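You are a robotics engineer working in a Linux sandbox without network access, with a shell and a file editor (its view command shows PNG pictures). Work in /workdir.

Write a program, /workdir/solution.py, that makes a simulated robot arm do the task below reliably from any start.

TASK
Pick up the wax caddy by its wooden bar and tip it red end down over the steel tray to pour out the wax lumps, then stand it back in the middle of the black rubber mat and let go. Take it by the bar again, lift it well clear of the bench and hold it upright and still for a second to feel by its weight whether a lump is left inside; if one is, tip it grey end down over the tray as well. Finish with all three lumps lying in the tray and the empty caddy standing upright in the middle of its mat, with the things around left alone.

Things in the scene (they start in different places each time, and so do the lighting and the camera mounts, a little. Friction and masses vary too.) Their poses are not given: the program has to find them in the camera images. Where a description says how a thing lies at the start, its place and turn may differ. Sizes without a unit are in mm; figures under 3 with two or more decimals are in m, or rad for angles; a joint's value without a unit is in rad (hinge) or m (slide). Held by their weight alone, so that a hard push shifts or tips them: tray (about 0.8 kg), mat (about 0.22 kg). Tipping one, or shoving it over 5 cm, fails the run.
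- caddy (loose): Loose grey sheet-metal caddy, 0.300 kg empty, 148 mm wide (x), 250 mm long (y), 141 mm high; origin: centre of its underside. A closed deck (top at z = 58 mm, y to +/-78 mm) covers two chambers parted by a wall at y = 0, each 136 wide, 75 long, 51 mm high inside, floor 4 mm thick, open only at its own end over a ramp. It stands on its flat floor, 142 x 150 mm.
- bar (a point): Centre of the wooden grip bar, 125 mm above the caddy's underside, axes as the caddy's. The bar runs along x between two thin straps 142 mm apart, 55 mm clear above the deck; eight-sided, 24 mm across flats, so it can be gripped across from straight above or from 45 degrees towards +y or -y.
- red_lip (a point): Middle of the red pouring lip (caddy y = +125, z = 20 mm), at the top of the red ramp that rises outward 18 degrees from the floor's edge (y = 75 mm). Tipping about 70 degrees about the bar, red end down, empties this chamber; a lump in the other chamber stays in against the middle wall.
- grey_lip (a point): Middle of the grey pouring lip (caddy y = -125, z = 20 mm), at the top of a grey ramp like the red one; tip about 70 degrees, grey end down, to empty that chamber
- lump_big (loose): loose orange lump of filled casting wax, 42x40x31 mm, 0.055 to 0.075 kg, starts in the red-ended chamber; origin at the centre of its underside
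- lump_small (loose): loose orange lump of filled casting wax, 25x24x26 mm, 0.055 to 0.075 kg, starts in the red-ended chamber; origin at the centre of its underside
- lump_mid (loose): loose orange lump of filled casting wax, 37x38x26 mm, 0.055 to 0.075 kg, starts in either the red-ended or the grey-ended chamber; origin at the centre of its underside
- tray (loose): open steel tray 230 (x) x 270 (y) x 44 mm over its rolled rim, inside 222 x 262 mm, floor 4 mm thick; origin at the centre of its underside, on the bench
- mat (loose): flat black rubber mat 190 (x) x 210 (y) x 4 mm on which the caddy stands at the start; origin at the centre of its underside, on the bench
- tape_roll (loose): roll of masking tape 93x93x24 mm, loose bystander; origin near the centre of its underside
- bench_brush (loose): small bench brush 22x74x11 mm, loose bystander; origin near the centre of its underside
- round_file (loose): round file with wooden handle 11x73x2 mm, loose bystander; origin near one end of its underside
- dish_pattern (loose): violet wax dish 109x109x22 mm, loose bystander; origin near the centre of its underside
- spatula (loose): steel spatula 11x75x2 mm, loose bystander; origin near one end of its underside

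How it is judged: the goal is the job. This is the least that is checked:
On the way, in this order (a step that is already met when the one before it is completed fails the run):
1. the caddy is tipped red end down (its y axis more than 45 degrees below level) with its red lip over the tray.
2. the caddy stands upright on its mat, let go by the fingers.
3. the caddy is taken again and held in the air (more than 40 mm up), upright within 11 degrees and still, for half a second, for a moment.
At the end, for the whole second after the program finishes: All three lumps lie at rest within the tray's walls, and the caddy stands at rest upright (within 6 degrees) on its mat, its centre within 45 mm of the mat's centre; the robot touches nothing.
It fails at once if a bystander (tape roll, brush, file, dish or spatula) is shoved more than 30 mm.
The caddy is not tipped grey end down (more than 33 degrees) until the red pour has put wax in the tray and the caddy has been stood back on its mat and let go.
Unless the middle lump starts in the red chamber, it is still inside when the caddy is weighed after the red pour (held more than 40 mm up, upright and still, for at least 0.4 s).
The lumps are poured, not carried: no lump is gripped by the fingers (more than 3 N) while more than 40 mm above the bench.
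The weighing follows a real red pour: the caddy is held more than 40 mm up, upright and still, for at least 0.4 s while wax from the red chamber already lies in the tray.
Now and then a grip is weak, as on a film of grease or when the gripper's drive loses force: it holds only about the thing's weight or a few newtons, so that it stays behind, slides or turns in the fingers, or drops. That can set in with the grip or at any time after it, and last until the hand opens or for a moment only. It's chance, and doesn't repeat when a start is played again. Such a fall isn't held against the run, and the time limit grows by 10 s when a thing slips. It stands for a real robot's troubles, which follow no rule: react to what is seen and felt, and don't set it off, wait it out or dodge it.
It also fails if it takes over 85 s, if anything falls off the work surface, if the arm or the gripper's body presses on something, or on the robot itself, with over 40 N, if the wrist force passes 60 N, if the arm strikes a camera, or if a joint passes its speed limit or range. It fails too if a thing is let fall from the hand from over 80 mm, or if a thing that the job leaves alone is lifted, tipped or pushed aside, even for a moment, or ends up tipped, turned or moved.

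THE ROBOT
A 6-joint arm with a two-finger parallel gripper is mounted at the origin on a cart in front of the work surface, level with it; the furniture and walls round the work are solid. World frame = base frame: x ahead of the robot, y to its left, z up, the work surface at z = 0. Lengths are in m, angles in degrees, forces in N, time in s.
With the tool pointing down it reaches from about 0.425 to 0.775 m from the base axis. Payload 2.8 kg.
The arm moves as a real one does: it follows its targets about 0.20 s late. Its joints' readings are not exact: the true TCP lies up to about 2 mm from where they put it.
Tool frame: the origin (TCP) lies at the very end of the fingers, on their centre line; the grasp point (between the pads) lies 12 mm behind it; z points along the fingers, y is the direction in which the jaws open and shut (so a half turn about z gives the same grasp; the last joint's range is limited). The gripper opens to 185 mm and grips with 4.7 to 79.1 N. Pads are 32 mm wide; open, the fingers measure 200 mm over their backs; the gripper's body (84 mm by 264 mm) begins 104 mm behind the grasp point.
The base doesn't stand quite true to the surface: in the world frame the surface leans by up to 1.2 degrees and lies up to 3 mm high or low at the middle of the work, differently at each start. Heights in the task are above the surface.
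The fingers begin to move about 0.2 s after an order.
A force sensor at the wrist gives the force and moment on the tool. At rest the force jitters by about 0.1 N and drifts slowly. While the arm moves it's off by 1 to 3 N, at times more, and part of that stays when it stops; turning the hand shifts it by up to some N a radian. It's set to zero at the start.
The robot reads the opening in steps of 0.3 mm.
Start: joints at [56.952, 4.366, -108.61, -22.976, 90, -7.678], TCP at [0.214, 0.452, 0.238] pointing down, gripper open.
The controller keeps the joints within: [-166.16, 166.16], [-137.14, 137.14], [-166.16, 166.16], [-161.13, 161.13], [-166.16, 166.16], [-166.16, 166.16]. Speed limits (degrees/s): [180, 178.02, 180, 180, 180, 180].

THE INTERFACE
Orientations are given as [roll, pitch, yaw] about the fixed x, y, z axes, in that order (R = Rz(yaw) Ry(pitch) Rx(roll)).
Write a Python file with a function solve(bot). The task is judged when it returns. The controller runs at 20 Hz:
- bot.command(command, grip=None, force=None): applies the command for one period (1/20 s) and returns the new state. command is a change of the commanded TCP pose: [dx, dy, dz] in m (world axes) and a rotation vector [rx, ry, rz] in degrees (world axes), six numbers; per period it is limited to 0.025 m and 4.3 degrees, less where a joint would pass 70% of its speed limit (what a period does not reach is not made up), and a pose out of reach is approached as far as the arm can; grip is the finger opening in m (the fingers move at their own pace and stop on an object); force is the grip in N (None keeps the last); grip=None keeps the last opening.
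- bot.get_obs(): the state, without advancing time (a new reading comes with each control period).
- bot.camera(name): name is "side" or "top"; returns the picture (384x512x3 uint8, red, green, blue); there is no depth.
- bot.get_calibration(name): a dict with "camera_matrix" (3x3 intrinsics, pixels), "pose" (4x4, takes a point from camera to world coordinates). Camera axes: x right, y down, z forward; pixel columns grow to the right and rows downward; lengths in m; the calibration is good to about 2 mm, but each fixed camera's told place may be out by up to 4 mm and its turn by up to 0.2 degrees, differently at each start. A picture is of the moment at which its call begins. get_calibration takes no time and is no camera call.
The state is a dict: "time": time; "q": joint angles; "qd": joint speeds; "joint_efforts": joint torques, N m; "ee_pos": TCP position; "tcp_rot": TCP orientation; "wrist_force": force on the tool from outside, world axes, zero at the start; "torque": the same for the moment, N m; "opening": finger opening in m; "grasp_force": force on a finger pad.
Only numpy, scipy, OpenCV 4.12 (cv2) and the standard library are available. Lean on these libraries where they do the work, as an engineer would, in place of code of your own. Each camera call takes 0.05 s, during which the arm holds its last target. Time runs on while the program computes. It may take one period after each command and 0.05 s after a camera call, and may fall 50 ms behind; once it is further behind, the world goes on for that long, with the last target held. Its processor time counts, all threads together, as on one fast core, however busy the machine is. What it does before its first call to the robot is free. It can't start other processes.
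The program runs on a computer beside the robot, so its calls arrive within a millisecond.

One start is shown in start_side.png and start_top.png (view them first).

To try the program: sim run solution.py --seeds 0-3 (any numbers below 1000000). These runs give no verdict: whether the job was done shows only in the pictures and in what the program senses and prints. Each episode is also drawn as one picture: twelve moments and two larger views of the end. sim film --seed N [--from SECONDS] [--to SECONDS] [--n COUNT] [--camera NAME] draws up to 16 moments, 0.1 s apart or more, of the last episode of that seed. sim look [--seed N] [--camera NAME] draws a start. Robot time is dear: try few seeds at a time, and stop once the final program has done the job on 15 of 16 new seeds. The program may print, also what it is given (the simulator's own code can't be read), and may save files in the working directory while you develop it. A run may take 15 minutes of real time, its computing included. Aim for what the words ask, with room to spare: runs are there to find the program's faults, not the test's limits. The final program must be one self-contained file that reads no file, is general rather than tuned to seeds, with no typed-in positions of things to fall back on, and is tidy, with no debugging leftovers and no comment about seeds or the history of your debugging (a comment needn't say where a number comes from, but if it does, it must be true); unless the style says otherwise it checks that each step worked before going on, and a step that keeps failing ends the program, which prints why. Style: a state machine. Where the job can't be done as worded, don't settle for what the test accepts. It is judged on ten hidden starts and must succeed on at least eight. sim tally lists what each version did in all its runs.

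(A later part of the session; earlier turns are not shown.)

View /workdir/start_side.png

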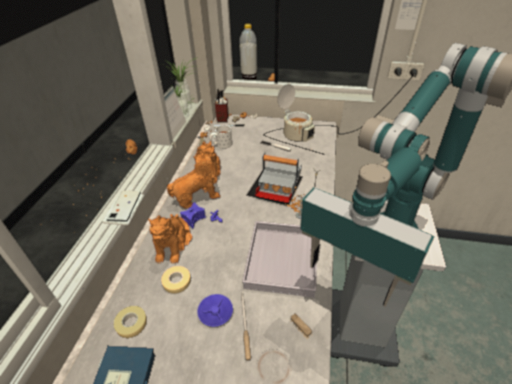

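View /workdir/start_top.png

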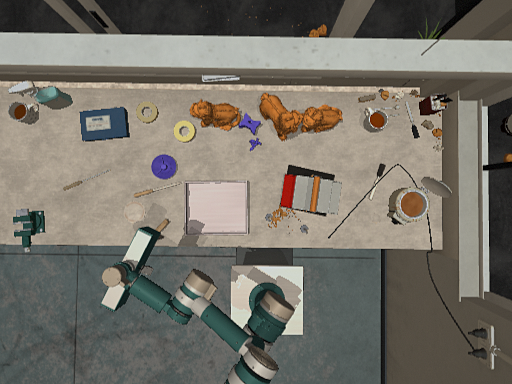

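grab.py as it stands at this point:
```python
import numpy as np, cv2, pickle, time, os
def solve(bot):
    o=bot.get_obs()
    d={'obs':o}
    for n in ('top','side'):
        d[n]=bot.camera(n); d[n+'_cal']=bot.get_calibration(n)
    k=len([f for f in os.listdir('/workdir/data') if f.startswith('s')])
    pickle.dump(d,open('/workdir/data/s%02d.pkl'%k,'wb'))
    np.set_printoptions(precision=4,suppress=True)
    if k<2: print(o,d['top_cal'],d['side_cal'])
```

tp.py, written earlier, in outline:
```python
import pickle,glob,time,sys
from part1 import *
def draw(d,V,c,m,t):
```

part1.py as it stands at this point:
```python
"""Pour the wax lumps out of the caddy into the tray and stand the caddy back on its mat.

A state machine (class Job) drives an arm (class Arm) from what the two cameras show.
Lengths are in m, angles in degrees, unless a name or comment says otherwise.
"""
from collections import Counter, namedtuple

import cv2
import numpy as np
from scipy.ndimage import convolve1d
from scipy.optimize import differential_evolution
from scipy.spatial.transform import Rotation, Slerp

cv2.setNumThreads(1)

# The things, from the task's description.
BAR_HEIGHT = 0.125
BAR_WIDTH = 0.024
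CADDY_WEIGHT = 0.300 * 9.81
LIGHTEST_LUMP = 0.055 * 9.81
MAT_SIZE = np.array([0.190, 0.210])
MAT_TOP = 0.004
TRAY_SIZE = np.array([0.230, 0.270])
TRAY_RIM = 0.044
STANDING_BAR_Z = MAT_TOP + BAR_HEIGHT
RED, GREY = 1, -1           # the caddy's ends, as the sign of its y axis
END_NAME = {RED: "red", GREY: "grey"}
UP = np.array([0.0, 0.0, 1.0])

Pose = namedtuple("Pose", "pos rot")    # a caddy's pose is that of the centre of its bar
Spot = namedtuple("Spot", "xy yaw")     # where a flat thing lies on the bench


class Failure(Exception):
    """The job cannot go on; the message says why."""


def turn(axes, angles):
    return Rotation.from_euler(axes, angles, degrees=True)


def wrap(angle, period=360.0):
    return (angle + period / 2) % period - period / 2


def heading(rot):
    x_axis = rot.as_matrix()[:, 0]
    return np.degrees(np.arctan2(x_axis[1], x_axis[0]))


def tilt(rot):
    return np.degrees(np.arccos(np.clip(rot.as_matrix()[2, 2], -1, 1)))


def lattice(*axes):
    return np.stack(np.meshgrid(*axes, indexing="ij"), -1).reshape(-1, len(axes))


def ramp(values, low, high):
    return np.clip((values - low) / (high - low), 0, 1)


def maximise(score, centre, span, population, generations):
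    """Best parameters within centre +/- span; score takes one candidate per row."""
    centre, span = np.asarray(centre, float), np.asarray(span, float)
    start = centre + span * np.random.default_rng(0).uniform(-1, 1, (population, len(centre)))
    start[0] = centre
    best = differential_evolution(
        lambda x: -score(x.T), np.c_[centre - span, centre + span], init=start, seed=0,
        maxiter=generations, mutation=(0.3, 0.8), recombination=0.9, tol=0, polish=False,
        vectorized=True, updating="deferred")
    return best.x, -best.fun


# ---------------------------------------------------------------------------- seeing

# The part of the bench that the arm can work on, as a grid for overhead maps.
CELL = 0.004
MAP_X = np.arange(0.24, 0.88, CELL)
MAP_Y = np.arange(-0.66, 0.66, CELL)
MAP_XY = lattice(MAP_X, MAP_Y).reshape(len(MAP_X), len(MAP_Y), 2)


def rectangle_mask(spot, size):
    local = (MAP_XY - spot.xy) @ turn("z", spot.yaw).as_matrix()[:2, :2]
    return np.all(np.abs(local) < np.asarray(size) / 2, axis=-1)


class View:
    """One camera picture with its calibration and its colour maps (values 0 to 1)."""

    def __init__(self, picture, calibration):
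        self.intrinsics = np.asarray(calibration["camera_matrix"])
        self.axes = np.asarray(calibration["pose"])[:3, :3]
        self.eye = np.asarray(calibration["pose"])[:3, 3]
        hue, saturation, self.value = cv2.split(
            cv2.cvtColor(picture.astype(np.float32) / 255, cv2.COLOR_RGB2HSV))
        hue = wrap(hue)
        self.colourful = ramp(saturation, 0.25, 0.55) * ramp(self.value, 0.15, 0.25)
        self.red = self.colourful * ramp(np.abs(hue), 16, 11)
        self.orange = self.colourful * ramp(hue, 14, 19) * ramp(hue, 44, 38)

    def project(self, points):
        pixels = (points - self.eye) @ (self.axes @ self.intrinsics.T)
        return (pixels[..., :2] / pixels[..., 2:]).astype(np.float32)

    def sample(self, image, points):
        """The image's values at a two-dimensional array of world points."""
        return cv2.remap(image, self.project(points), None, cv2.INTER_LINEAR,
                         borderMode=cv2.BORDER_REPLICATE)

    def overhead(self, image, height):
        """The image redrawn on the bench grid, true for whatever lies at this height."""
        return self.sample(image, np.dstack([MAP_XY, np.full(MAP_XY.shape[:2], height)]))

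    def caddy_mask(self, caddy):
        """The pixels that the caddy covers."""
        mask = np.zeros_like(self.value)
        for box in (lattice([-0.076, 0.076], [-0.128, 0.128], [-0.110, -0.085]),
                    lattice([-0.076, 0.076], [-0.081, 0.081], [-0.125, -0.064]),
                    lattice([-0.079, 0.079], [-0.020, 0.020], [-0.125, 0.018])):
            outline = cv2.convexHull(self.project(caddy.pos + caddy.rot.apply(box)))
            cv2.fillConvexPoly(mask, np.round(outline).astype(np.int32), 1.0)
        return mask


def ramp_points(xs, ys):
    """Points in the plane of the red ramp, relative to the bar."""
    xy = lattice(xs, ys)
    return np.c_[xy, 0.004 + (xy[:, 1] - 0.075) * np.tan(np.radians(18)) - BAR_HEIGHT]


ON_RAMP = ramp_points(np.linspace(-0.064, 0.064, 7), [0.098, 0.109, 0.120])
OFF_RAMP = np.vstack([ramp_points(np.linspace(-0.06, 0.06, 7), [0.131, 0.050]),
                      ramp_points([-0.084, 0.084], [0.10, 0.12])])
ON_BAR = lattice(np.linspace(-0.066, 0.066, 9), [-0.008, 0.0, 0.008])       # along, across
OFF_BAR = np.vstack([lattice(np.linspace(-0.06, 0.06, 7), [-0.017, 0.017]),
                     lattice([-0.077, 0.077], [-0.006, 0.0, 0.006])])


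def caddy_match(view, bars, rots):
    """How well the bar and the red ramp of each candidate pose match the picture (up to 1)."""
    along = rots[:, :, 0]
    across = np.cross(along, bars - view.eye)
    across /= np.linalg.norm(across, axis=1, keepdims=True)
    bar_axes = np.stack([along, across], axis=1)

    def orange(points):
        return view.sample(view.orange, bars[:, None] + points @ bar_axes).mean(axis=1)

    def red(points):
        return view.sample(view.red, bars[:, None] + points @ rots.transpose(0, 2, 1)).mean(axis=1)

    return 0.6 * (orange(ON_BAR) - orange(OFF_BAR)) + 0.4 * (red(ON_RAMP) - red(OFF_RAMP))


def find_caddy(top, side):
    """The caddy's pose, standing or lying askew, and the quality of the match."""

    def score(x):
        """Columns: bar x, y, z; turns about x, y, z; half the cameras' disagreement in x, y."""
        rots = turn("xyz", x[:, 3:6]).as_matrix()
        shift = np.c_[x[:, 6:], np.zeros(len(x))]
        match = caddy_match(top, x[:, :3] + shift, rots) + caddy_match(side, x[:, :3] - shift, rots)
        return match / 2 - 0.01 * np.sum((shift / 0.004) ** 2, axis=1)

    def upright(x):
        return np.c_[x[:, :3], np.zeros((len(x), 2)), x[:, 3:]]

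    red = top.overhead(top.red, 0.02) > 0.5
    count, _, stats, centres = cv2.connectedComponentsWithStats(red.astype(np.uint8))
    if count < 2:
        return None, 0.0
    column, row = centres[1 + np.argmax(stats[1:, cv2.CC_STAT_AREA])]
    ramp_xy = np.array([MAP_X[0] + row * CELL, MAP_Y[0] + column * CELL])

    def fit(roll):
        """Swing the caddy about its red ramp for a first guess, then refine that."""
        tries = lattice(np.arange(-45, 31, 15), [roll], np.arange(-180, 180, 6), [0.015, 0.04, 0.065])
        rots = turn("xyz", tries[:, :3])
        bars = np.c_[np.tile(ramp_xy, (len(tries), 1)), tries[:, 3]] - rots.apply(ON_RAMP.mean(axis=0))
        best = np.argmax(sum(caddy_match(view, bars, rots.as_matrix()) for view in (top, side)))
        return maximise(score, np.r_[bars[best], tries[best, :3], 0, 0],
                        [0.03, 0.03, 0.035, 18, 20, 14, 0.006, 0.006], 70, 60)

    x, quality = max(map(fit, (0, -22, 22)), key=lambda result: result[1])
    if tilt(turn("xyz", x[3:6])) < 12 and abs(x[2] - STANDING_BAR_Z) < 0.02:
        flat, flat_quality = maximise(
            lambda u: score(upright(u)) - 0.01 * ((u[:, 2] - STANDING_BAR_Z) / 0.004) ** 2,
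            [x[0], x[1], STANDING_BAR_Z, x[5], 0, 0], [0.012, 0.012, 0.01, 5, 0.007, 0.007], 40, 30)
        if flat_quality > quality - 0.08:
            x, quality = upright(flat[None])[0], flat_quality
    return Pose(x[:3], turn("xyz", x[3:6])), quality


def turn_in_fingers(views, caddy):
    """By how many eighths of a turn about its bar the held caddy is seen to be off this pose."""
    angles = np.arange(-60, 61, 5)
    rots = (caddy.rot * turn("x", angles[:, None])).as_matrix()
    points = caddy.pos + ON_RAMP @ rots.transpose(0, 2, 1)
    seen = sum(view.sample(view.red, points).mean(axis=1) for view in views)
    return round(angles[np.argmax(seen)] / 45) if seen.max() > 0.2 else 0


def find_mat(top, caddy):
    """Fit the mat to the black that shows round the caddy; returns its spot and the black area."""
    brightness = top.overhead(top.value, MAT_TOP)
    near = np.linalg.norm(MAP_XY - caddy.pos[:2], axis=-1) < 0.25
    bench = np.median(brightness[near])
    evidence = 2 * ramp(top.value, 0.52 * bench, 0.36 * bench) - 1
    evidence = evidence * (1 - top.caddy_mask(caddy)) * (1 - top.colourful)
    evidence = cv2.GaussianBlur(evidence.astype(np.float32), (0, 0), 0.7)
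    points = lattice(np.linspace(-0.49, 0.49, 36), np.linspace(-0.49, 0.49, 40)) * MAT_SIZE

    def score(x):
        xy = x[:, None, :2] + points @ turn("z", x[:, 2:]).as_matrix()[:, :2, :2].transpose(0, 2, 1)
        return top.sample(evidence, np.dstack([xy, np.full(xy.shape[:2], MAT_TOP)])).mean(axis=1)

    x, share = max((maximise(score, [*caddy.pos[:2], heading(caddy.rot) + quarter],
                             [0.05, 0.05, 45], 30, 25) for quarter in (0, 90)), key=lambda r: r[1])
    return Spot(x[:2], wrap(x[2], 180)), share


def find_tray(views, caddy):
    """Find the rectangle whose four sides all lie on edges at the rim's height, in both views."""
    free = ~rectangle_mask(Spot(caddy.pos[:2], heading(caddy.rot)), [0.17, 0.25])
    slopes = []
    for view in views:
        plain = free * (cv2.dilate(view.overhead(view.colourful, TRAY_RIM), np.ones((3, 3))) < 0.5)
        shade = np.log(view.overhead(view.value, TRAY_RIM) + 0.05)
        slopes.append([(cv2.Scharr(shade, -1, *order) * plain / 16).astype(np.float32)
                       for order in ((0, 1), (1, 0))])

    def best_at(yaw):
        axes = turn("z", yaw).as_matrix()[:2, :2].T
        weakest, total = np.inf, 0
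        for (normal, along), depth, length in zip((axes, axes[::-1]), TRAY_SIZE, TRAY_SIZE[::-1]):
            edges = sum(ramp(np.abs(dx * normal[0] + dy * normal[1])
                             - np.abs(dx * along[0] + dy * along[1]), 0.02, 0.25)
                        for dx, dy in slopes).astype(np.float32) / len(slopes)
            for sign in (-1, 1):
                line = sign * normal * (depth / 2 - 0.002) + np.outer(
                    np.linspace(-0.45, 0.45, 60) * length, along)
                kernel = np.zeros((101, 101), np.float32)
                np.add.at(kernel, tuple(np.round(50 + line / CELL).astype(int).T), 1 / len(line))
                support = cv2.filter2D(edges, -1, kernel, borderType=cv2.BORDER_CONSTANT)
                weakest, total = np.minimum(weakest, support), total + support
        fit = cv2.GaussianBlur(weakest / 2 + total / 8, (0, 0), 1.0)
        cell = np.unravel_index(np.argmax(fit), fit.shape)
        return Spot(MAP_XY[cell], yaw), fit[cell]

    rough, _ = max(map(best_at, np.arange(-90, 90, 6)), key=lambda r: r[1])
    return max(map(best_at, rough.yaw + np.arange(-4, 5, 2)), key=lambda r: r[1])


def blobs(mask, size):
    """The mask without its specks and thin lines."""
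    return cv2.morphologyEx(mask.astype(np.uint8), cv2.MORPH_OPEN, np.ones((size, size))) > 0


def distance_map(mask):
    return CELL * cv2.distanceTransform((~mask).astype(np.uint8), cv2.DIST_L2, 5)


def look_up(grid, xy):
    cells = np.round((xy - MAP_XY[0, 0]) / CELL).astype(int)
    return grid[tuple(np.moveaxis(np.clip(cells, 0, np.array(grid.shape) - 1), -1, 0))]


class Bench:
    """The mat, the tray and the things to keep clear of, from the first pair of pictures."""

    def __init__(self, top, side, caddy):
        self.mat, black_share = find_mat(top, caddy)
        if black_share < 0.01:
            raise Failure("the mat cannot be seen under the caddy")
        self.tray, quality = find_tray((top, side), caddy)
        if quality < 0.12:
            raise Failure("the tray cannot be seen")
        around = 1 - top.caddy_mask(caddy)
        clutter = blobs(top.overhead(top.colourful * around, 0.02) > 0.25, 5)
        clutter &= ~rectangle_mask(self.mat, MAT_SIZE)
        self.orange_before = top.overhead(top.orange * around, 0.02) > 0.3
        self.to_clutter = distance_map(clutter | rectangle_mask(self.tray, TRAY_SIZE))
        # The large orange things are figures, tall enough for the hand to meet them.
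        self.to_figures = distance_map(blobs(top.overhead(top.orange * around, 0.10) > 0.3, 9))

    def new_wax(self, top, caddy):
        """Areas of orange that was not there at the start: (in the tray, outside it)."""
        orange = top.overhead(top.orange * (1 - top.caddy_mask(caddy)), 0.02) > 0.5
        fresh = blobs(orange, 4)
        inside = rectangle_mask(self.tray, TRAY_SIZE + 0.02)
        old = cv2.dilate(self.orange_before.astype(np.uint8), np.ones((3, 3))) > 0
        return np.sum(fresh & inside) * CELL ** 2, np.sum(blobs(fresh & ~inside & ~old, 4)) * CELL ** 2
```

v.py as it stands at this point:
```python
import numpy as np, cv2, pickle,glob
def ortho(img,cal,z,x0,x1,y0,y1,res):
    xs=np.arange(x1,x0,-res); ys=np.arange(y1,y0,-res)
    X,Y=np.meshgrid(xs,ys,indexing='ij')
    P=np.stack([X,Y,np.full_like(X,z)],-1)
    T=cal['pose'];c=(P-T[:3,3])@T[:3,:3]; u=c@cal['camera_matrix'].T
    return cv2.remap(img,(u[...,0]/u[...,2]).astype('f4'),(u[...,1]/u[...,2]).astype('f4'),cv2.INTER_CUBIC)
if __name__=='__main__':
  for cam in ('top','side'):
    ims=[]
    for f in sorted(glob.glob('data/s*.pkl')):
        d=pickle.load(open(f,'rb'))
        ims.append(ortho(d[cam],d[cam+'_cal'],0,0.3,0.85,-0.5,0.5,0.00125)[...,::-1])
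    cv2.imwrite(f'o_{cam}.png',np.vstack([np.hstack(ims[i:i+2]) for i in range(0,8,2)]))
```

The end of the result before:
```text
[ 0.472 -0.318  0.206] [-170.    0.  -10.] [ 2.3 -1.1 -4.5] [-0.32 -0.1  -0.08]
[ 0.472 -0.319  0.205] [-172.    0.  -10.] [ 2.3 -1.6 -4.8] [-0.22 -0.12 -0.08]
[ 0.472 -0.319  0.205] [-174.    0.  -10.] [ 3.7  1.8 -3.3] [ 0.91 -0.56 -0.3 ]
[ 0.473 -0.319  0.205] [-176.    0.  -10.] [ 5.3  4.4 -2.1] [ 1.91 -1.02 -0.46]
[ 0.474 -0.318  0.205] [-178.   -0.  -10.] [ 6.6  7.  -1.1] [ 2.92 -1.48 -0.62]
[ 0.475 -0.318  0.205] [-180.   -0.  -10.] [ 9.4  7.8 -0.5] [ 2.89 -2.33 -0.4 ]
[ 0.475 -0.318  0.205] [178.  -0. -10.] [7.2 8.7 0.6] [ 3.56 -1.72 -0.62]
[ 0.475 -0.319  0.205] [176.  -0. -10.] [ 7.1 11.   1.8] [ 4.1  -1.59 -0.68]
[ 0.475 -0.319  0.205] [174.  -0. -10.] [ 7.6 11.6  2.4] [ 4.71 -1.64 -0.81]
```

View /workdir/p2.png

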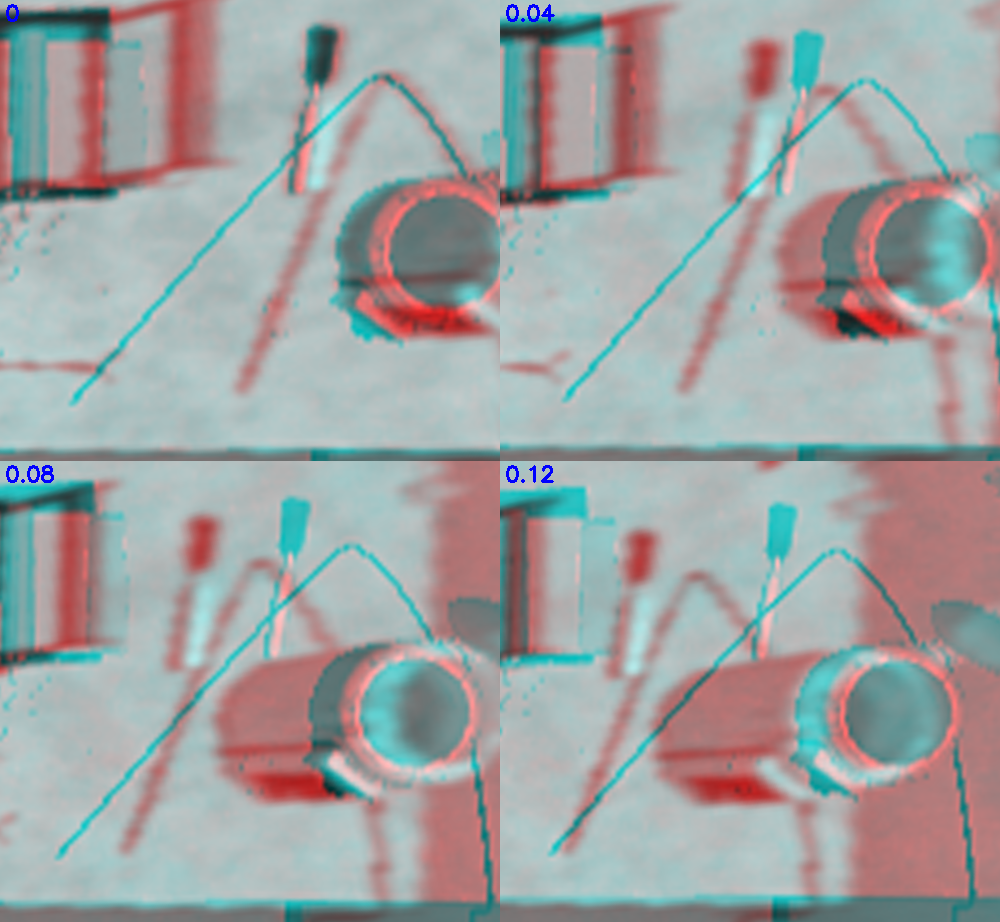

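```bash
cd /workdir; mkdir -p looks; for s in $(seq 100 147); do f=$(sim look --seed $s --camera top | sed 's/picture: //'); mv $f looks/$s.png; done; python3 - <<'E'
import cv2,numpy as np
ims=[cv2.imread(f'/workdir/looks/{s}.png') for s in range(100,148)];print(ims[0].shape)
k=ims[0].shape[1]/512
o=[]
for s,i in enumerate(ims):
    a=cv2.resize(i[int(115*k):int(260*k),int(140*k):int(430*k)],(330,165),interpolation=cv2.INTER_AREA);cv2.putText(a,str(100+s),(2,160),0,.5,(0,0,255),2);o.append(a)
cv2.imwrite('/workdir/p2.png',np.vstack([np.hstack(o[i:i+6]) for i in range(0,48,6)]))
E
```

View /workdir/p2.png

```text
(384, 512, 3)
```

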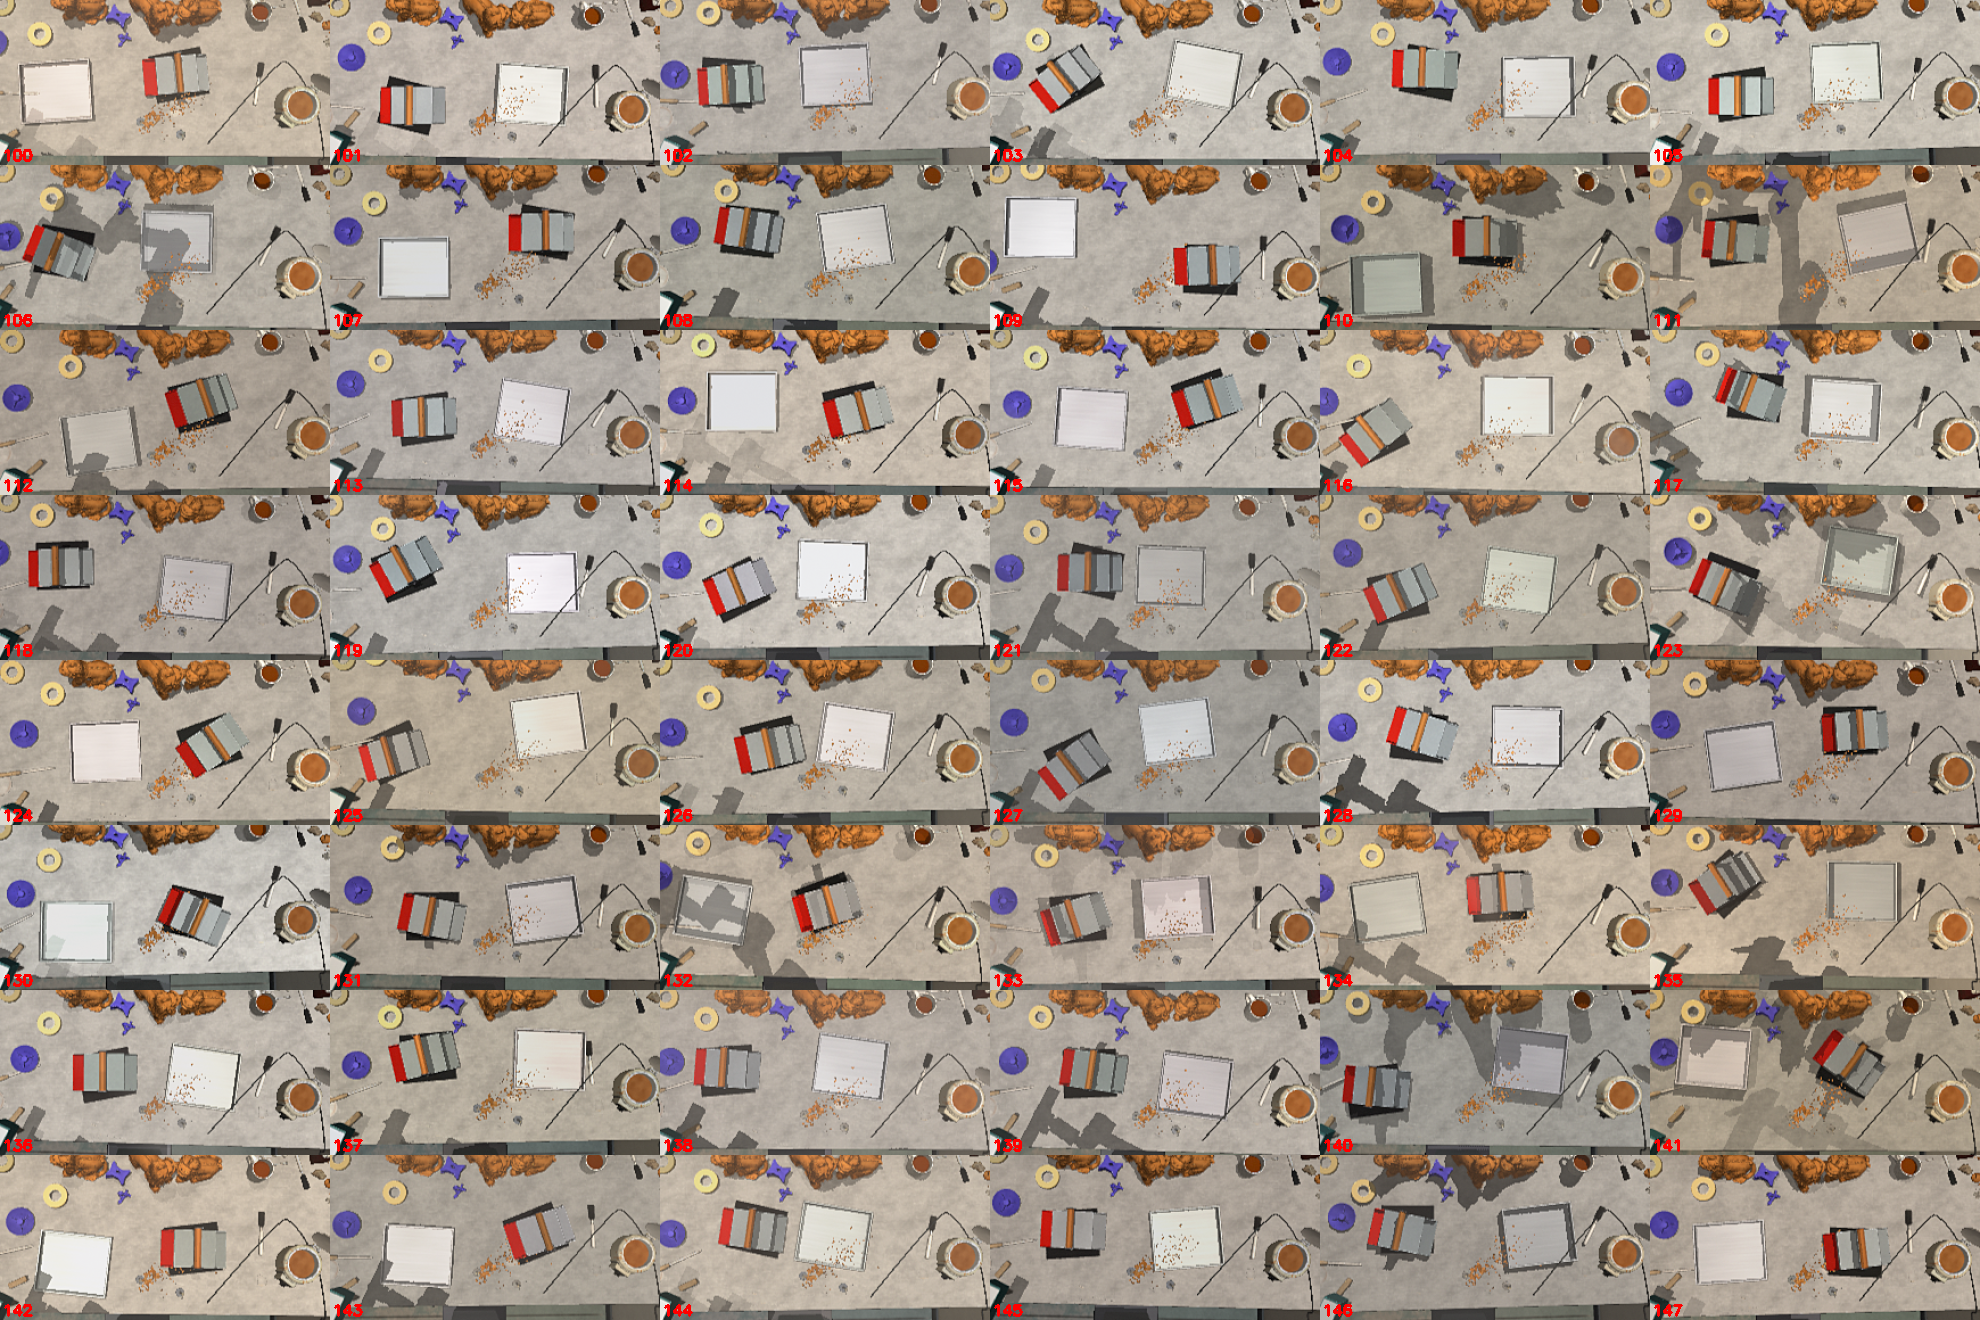

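```bash
cd /workdir; sed -i "s/^    k=len.*/    k=int(abs(d['top_cal']['pose'][0,3])*1e7%1e5)/; s/if k<2: print.*/print('name',k)/" grab.py; sim run grab.py --seeds 104,106,109,110,111,119,123,130,132,140,141,147 | grep -E "seed|name" | paste - - ; ls data
python3 - <<'E'
def sub(s,a,b):
    assert s.count(a)==1,(a,s.count(a)); return s.replace(a,b)
s=open('part1.py').read()
s=sub(s,'''def blobs(mask''','''def find_cables(top, side, known):
    """Points along the stiff black cable, which rises off the bench and may overhang the work.

    Long, thin, dark lines are picked in the top picture, outside the known things; the side
    picture then gives the height of each of their ends.
    """
    def dark_lines(view):
        closed = cv2.morphologyEx(view.value, cv2.MORPH_CLOSE, np.ones((5, 5)))
        return (1 - view.value / (closed + 0.01)) * (1 - view.colourful)

    mask = (top.overhead(dark_lines(top), TRAY_RIM) > 0.35) & ~known
    lines = cv2.HoughLinesP(mask.astype(np.uint8), 1, np.radians(0.5), 35,
                            minLineLength=0.2 / CELL, maxLineGap=0.09 / CELL)
    in_side = cv2.GaussianBlur(ramp(dark_lines(side), 0.1, 0.3).astype(np.float32), (0, 0), 1.0)
    heights = lattice(*2 * [np.arange(-0.01, 0.2, 0.004)])
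    cables = [np.empty((0, 3))]
    for line in [] if lines is None else lines[:, 0]:
        rays = np.c_[MAP_XY[line[1::2], line[0::2]], [TRAY_RIM, TRAY_RIM]] - top.eye
        ends = top.eye + rays * ((heights - top.eye[2]) / rays[:, 2])[..., None]
        along = np.linspace(0, 1, 50)[:, None]
        points = ends[:, :1] * (1 - along) + ends[:, 1:] * along
        seen = side.sample(in_side, points).mean(axis=1)
        if seen.max() > 0.35:
            cables.append(points[np.argmax(seen)])
    return np.vstack(cables)


def blobs(mask''')
s=sub(s,'''        clutter = blobs(''','''        rim = rectangle_mask(self.tray, TRAY_SIZE + 0.035) & ~rectangle_mask(self.tray, TRAY_SIZE - 0.05)
        self.cable = find_cables(top, side, rim | rectangle_mask(self.mat, MAT_SIZE + 0.02)
                                 | (top.overhead(around, TRAY_RIM) < 0.5))
        clutter = blobs(''')
open('part1.py','w').write(s)
E
cat > tp2.py <<'E'
from tp import *
rows=[]
for f in sorted(glob.glob('data/s*.pkl')):
    d=pickle.load(open(f,'rb'));V=[View(d[n],d[n+'_cal']) for n in('top','side')]
    c,q=find_caddy(*V);t=time.process_time();b=Bench(*V,c);t=time.process_time()-t
    print(f,c.pos.round(3),c.rot.as_euler('xyz',degrees=True).round(),round(q,2),b.mat.xy.round(3),round(find_mat(V[0],c)[1],3),b.tray.xy,round(find_tray(V,c)[1],2),round(t,2),[(b.cable[i].round(3),b.cable[i+49].round(3)) for i in range(0,len(b.cable),50)])
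    if len(f)>12: rows.append(cv2.resize(draw(d,V,c,b.mat,b.tray)[:,:920],None,fx=.7,fy=.7,interpolation=cv2.INTER_AREA))
cv2.imwrite('p.png',np.vstack([np.hstack(rows[i:i+3]) for i in range(0,12,3)])[...,::-1])
E
OMP_NUM_THREADS=1 python3 tp2.py | sed 's/array//g'
```

View /workdir/p.png

```text
seed 104: ran (1.4 s)	    name 36359
seed 106: ran (1.4 s)	    name 92930
seed 109: ran (1.4 s)	    name 90332
seed 110: ran (1.4 s)	    name 13569
seed 111: ran (1.4 s)	    name 17624
seed 119: ran (1.4 s)	    name 61334
seed 123: ran (1.4 s)	    name 88588
seed 130: ran (1.4 s)	    name 23289
seed 132: ran (1.4 s)	    name 74962
seed 140: ran (1.4 s)	    name 85284
seed 141: ran (1.4 s)	    name 16386
seed 147: ran (1.4 s)	    name 79039
s00.pkl
s01.pkl
s02.pkl
s03.pkl
s04.pkl
s05.pkl
s06.pkl
s07.pkl
s13569.pkl
s16386.pkl
s17624.pkl
s23289.pkl
s36359.pkl
s61334.pkl
s74962.pkl
s79039.pkl
s85284.pkl
s88588.pkl
s90332.pkl
s92930.pkl
data/s00.pkl [0.524 0.12  0.129] [  0.   0. -42.] 0.96 [0.516 0.122] 0.095 [ 0.512 -0.228] 0.35 1.26 [(([ 0.554, -0.501,  0.014]), ([ 0.292, -0.243,  0.126]))]
data/s01.pkl [ 0.555 -0.256  0.132] [ 0.  0. 21.] 0.89 [ 0.567 -0.255] 0.104 [0.568 0.344] 0.65 1.25 [(([ 0.624, -0.568,  0.002]), ([ 0.305, -0.244,  0.15 ])), (([ 0.62 , -0.568,  0.002]), ([ 0.293, -0.236,  0.15 ]))]
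data/s02.pkl [0.584 0.208 0.129] [ 0.  0. 10.] 0.9 [0.573 0.221] 0.112 [ 0.536 -0.108] 0.25 1.19 [(([ 0.596, -0.551,  0.002]), ([ 0.301, -0.248,  0.13 ])), (([ 0.562, -0.514,  0.014]), ([ 0.326, -0.273,  0.122]))]
data/s03.pkl [ 0.562 -0.213  0.129] [ 0.  0. -1.] 0.85 [ 0.574 -0.208] 0.045 [0.404 0.228] 0.38 1.19 [(([ 0.591, -0.55 ,  0.014]), ([ 0.299, -0.253,  0.13 ])), (([ 0.54 , -0.485,  0.042]), ([ 0.288, -0.248,  0.134]))]
data/s04.pkl [0.486 0.293 0.131] [ 0.  0. -1.] 0.94 [0.482 0.277] 0.069 [ 0.532 -0.212] 0.54 1.29 [(([ 0.6  , -0.569, -0.002]), ([ 0.307, -0.254,  0.138])), (([ 0.545, -0.501,  0.03 ]), ([ 0.288, -0.242,  0.142]))]
data/s05.pkl [0.488 0.3   0.132] [ 0.  0. 36.] 0.96 [0.499 0.29 ] 0.066 [ 0.476 -0.3  ] 0.52 1.21 [(([ 0.544, -0.496, -0.01 ]), ([ 0.293, -0.24 ,  0.142]))]
data/s06.pkl [0.448 0.263 0.131] [ 0.  0. -7.] 0.96 [0.447 0.262] 0.055 [ 0.524 -0.304] 0.47 1.25 [(([ 0.553, -0.499,  0.034]), ([ 0.299, -0.247,  0.142])), (([ 0.59 , -0.546,  0.014]), ([ 0.302, -0.252,  0.138]))]
data/s07.pkl [ 0.511 -0.175  0.129] [ 0.  0. -6.] 0.81 [ 0.503 -0.16 ] 0.08 [0.532 0.2  ] 0.5 1.19 [(([ 0.557, -0.502,  0.026]), ([ 0.293, -0.244,  0.134]))]
data/s13569.pkl [ 0.563 -0.086  0.133] [0. 0. 1.] 0.94 [ 0.548 -0.094] 0.138 [0.372 0.288] 0.54 1.09 [(([ 0.603, -0.561,  0.018]), ([ 0.287, -0.247,  0.142])), (([ 0.607, -0.561,  0.018]), ([ 0.291, -0.247,  0.142]))]
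data/s16386.pkl [ 0.571 -0.238  0.131] [  0.   0. -36.] 0.91 [ 0.555 -0.24 ] 0.108 [0.584 0.288] 0.56 1.1 [(([ 0.595, -0.559,  0.014]), ([ 0.294, -0.247,  0.142])), (([ 0.557, -0.517,  0.03 ]), ([ 0.312, -0.262,  0.138]))]
data/s17624.pkl [0.554 0.243 0.131] [ 0.  0. -5.] 0.95 [0.559 0.249] 0.057 [ 0.552 -0.304] 0.5 1.13 [(([ 0.569, -0.525,  0.03 ]), ([ 0.292, -0.245,  0.146])), (([ 0.598, -0.562,  0.018]), ([ 0.395, -0.341,  0.106]))]
data/s23289.pkl [ 0.455 -0.21   0.131] [  0.   0. -25.] 0.87 [ 0.465 -0.205] 0.059 [0.408 0.248] 0.51 1.17 [(([ 0.583, -0.529,  0.006]), ([ 0.294, -0.242,  0.146]))]
data/s36359.pkl [0.556 0.166 0.131] [ 0.  0. -1.] 0.93 [0.542 0.149] 0.133 [ 0.48  -0.256] 0.5 1.21 [(([ 0.574, -0.534,  0.014]), ([ 0.29 , -0.245,  0.138]))]
data/s61334.pkl [0.564 0.256 0.131] [ 0.  0. 27.] 0.9 [0.551 0.267] 0.1 [ 0.484 -0.26 ] 0.4 1.12 [(([ 0.567, -0.514,  0.014]), ([ 0.292, -0.242,  0.13 ]))]
data/s74962.pkl [ 0.512 -0.111  0.129] [ 0.  0. 16.] 0.87 [ 0.527 -0.114] 0.115 [0.488 0.34 ] 0.47 1.2 [(([ 0.557, -0.507,  0.034]), ([ 0.293, -0.245,  0.142]))]
data/s79039.pkl [ 0.474 -0.258  0.129] [0. 0. 4.] 0.87 [ 0.461 -0.258] 0.108 [0.476 0.236] 0.34 1.26 [(([ 0.579, -0.54 ,  0.01 ]), ([ 0.288, -0.243,  0.134])), (([ 0.508, -0.459,  0.046]), ([ 0.295, -0.26 ,  0.126]))]
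data/s85284.pkl [0.453 0.321 0.128] [ 0.  0. -5.] 0.97 [0.435 0.329] 0.123 [ 0.556 -0.268] 0.36 1.26 [(([ 0.57 , -0.521,  0.018]), ([ 0.291, -0.242,  0.142]))]
data/s88588.pkl [0.461 0.262 0.132] [  0.   0. -20.] 0.95 [0.475 0.268] 0.117 [ 0.568 -0.252] 0.38 1.33 [(([ 0.553, -0.491,  0.034]), ([ 0.298, -0.242,  0.146])), (([ 0.599, -0.549,  0.006]), ([ 0.302, -0.242,  0.146]))]
data/s90332.pkl [ 0.466 -0.28   0.129] [0. 0. 3.] 0.89 [ 0.451 -0.302] 0.122 [0.596 0.38 ] 0.47 1.2 [(([ 0.49 ,  0.22 , -0.002]), ([0.715, 0.224, 0.006]))]
data/s92930.pkl [0.5   0.304 0.13 ] [  0.   0. -20.] 0.96 [0.502 0.29 ] 0.079 [ 0.552 -0.136] 0.38 1.24 [(([ 0.605, -0.553,  0.006]), ([ 0.287, -0.246,  0.134])), (([ 0.575, -0.534,  0.014]), ([ 0.291, -0.246,  0.134]))]
```

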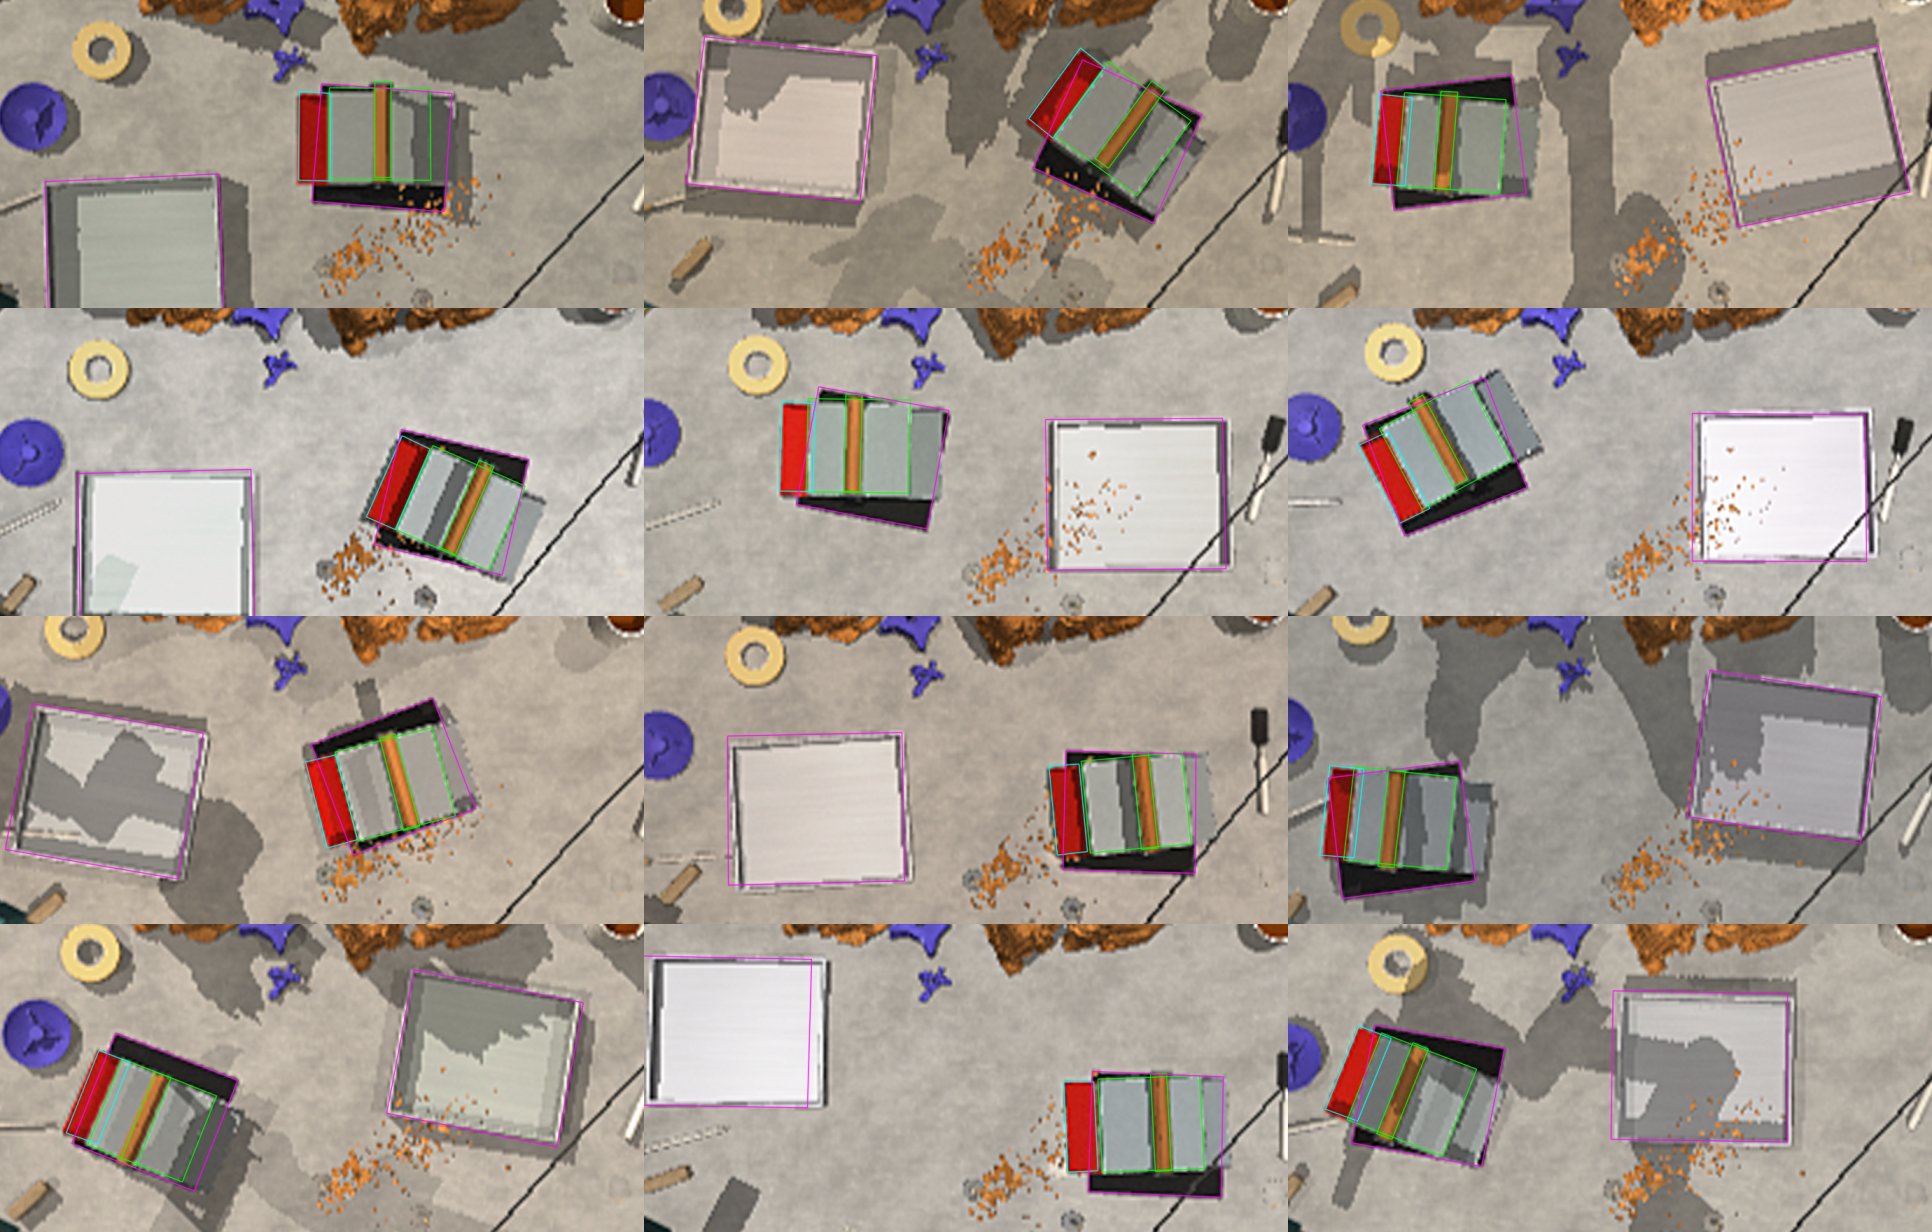

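```bash
cd /workdir; python3 - <<'E'
from tp import *
from v import ortho
rows=[]
for f in ('s90332','s02','s03'):
    d=pickle.load(open(f'data/{f}.pkl','rb'));V=[View(d[n],d[n+'_cal']) for n in('top','side')]
    c,q=find_caddy(*V);t,_=find_tray(V,c);r=[]
    for n in('top','side'):
        x,y=t.xy;im=ortho(d[n],d[n+'_cal'],.044,x-.18,x+.18,y-.22,y+.22,.0007)
        P=turn('z',t.yaw).apply(np.c_[np.array([[1,1],[1,-1],[-1,-1],[-1,1]])/2*TRAY_SIZE,np.zeros(4)])
        cv2.polylines(im,[np.c_[(.22-P[:,1])/.0007,(.18-P[:,0])/.0007].astype('i4')],True,(255,0,255));r.append(im[:510,:625])
    rows.append(np.vstack(r))
cv2.imwrite('p.png',np.hstack(rows)[...,::-1])
E
```

View /workdir/p.png

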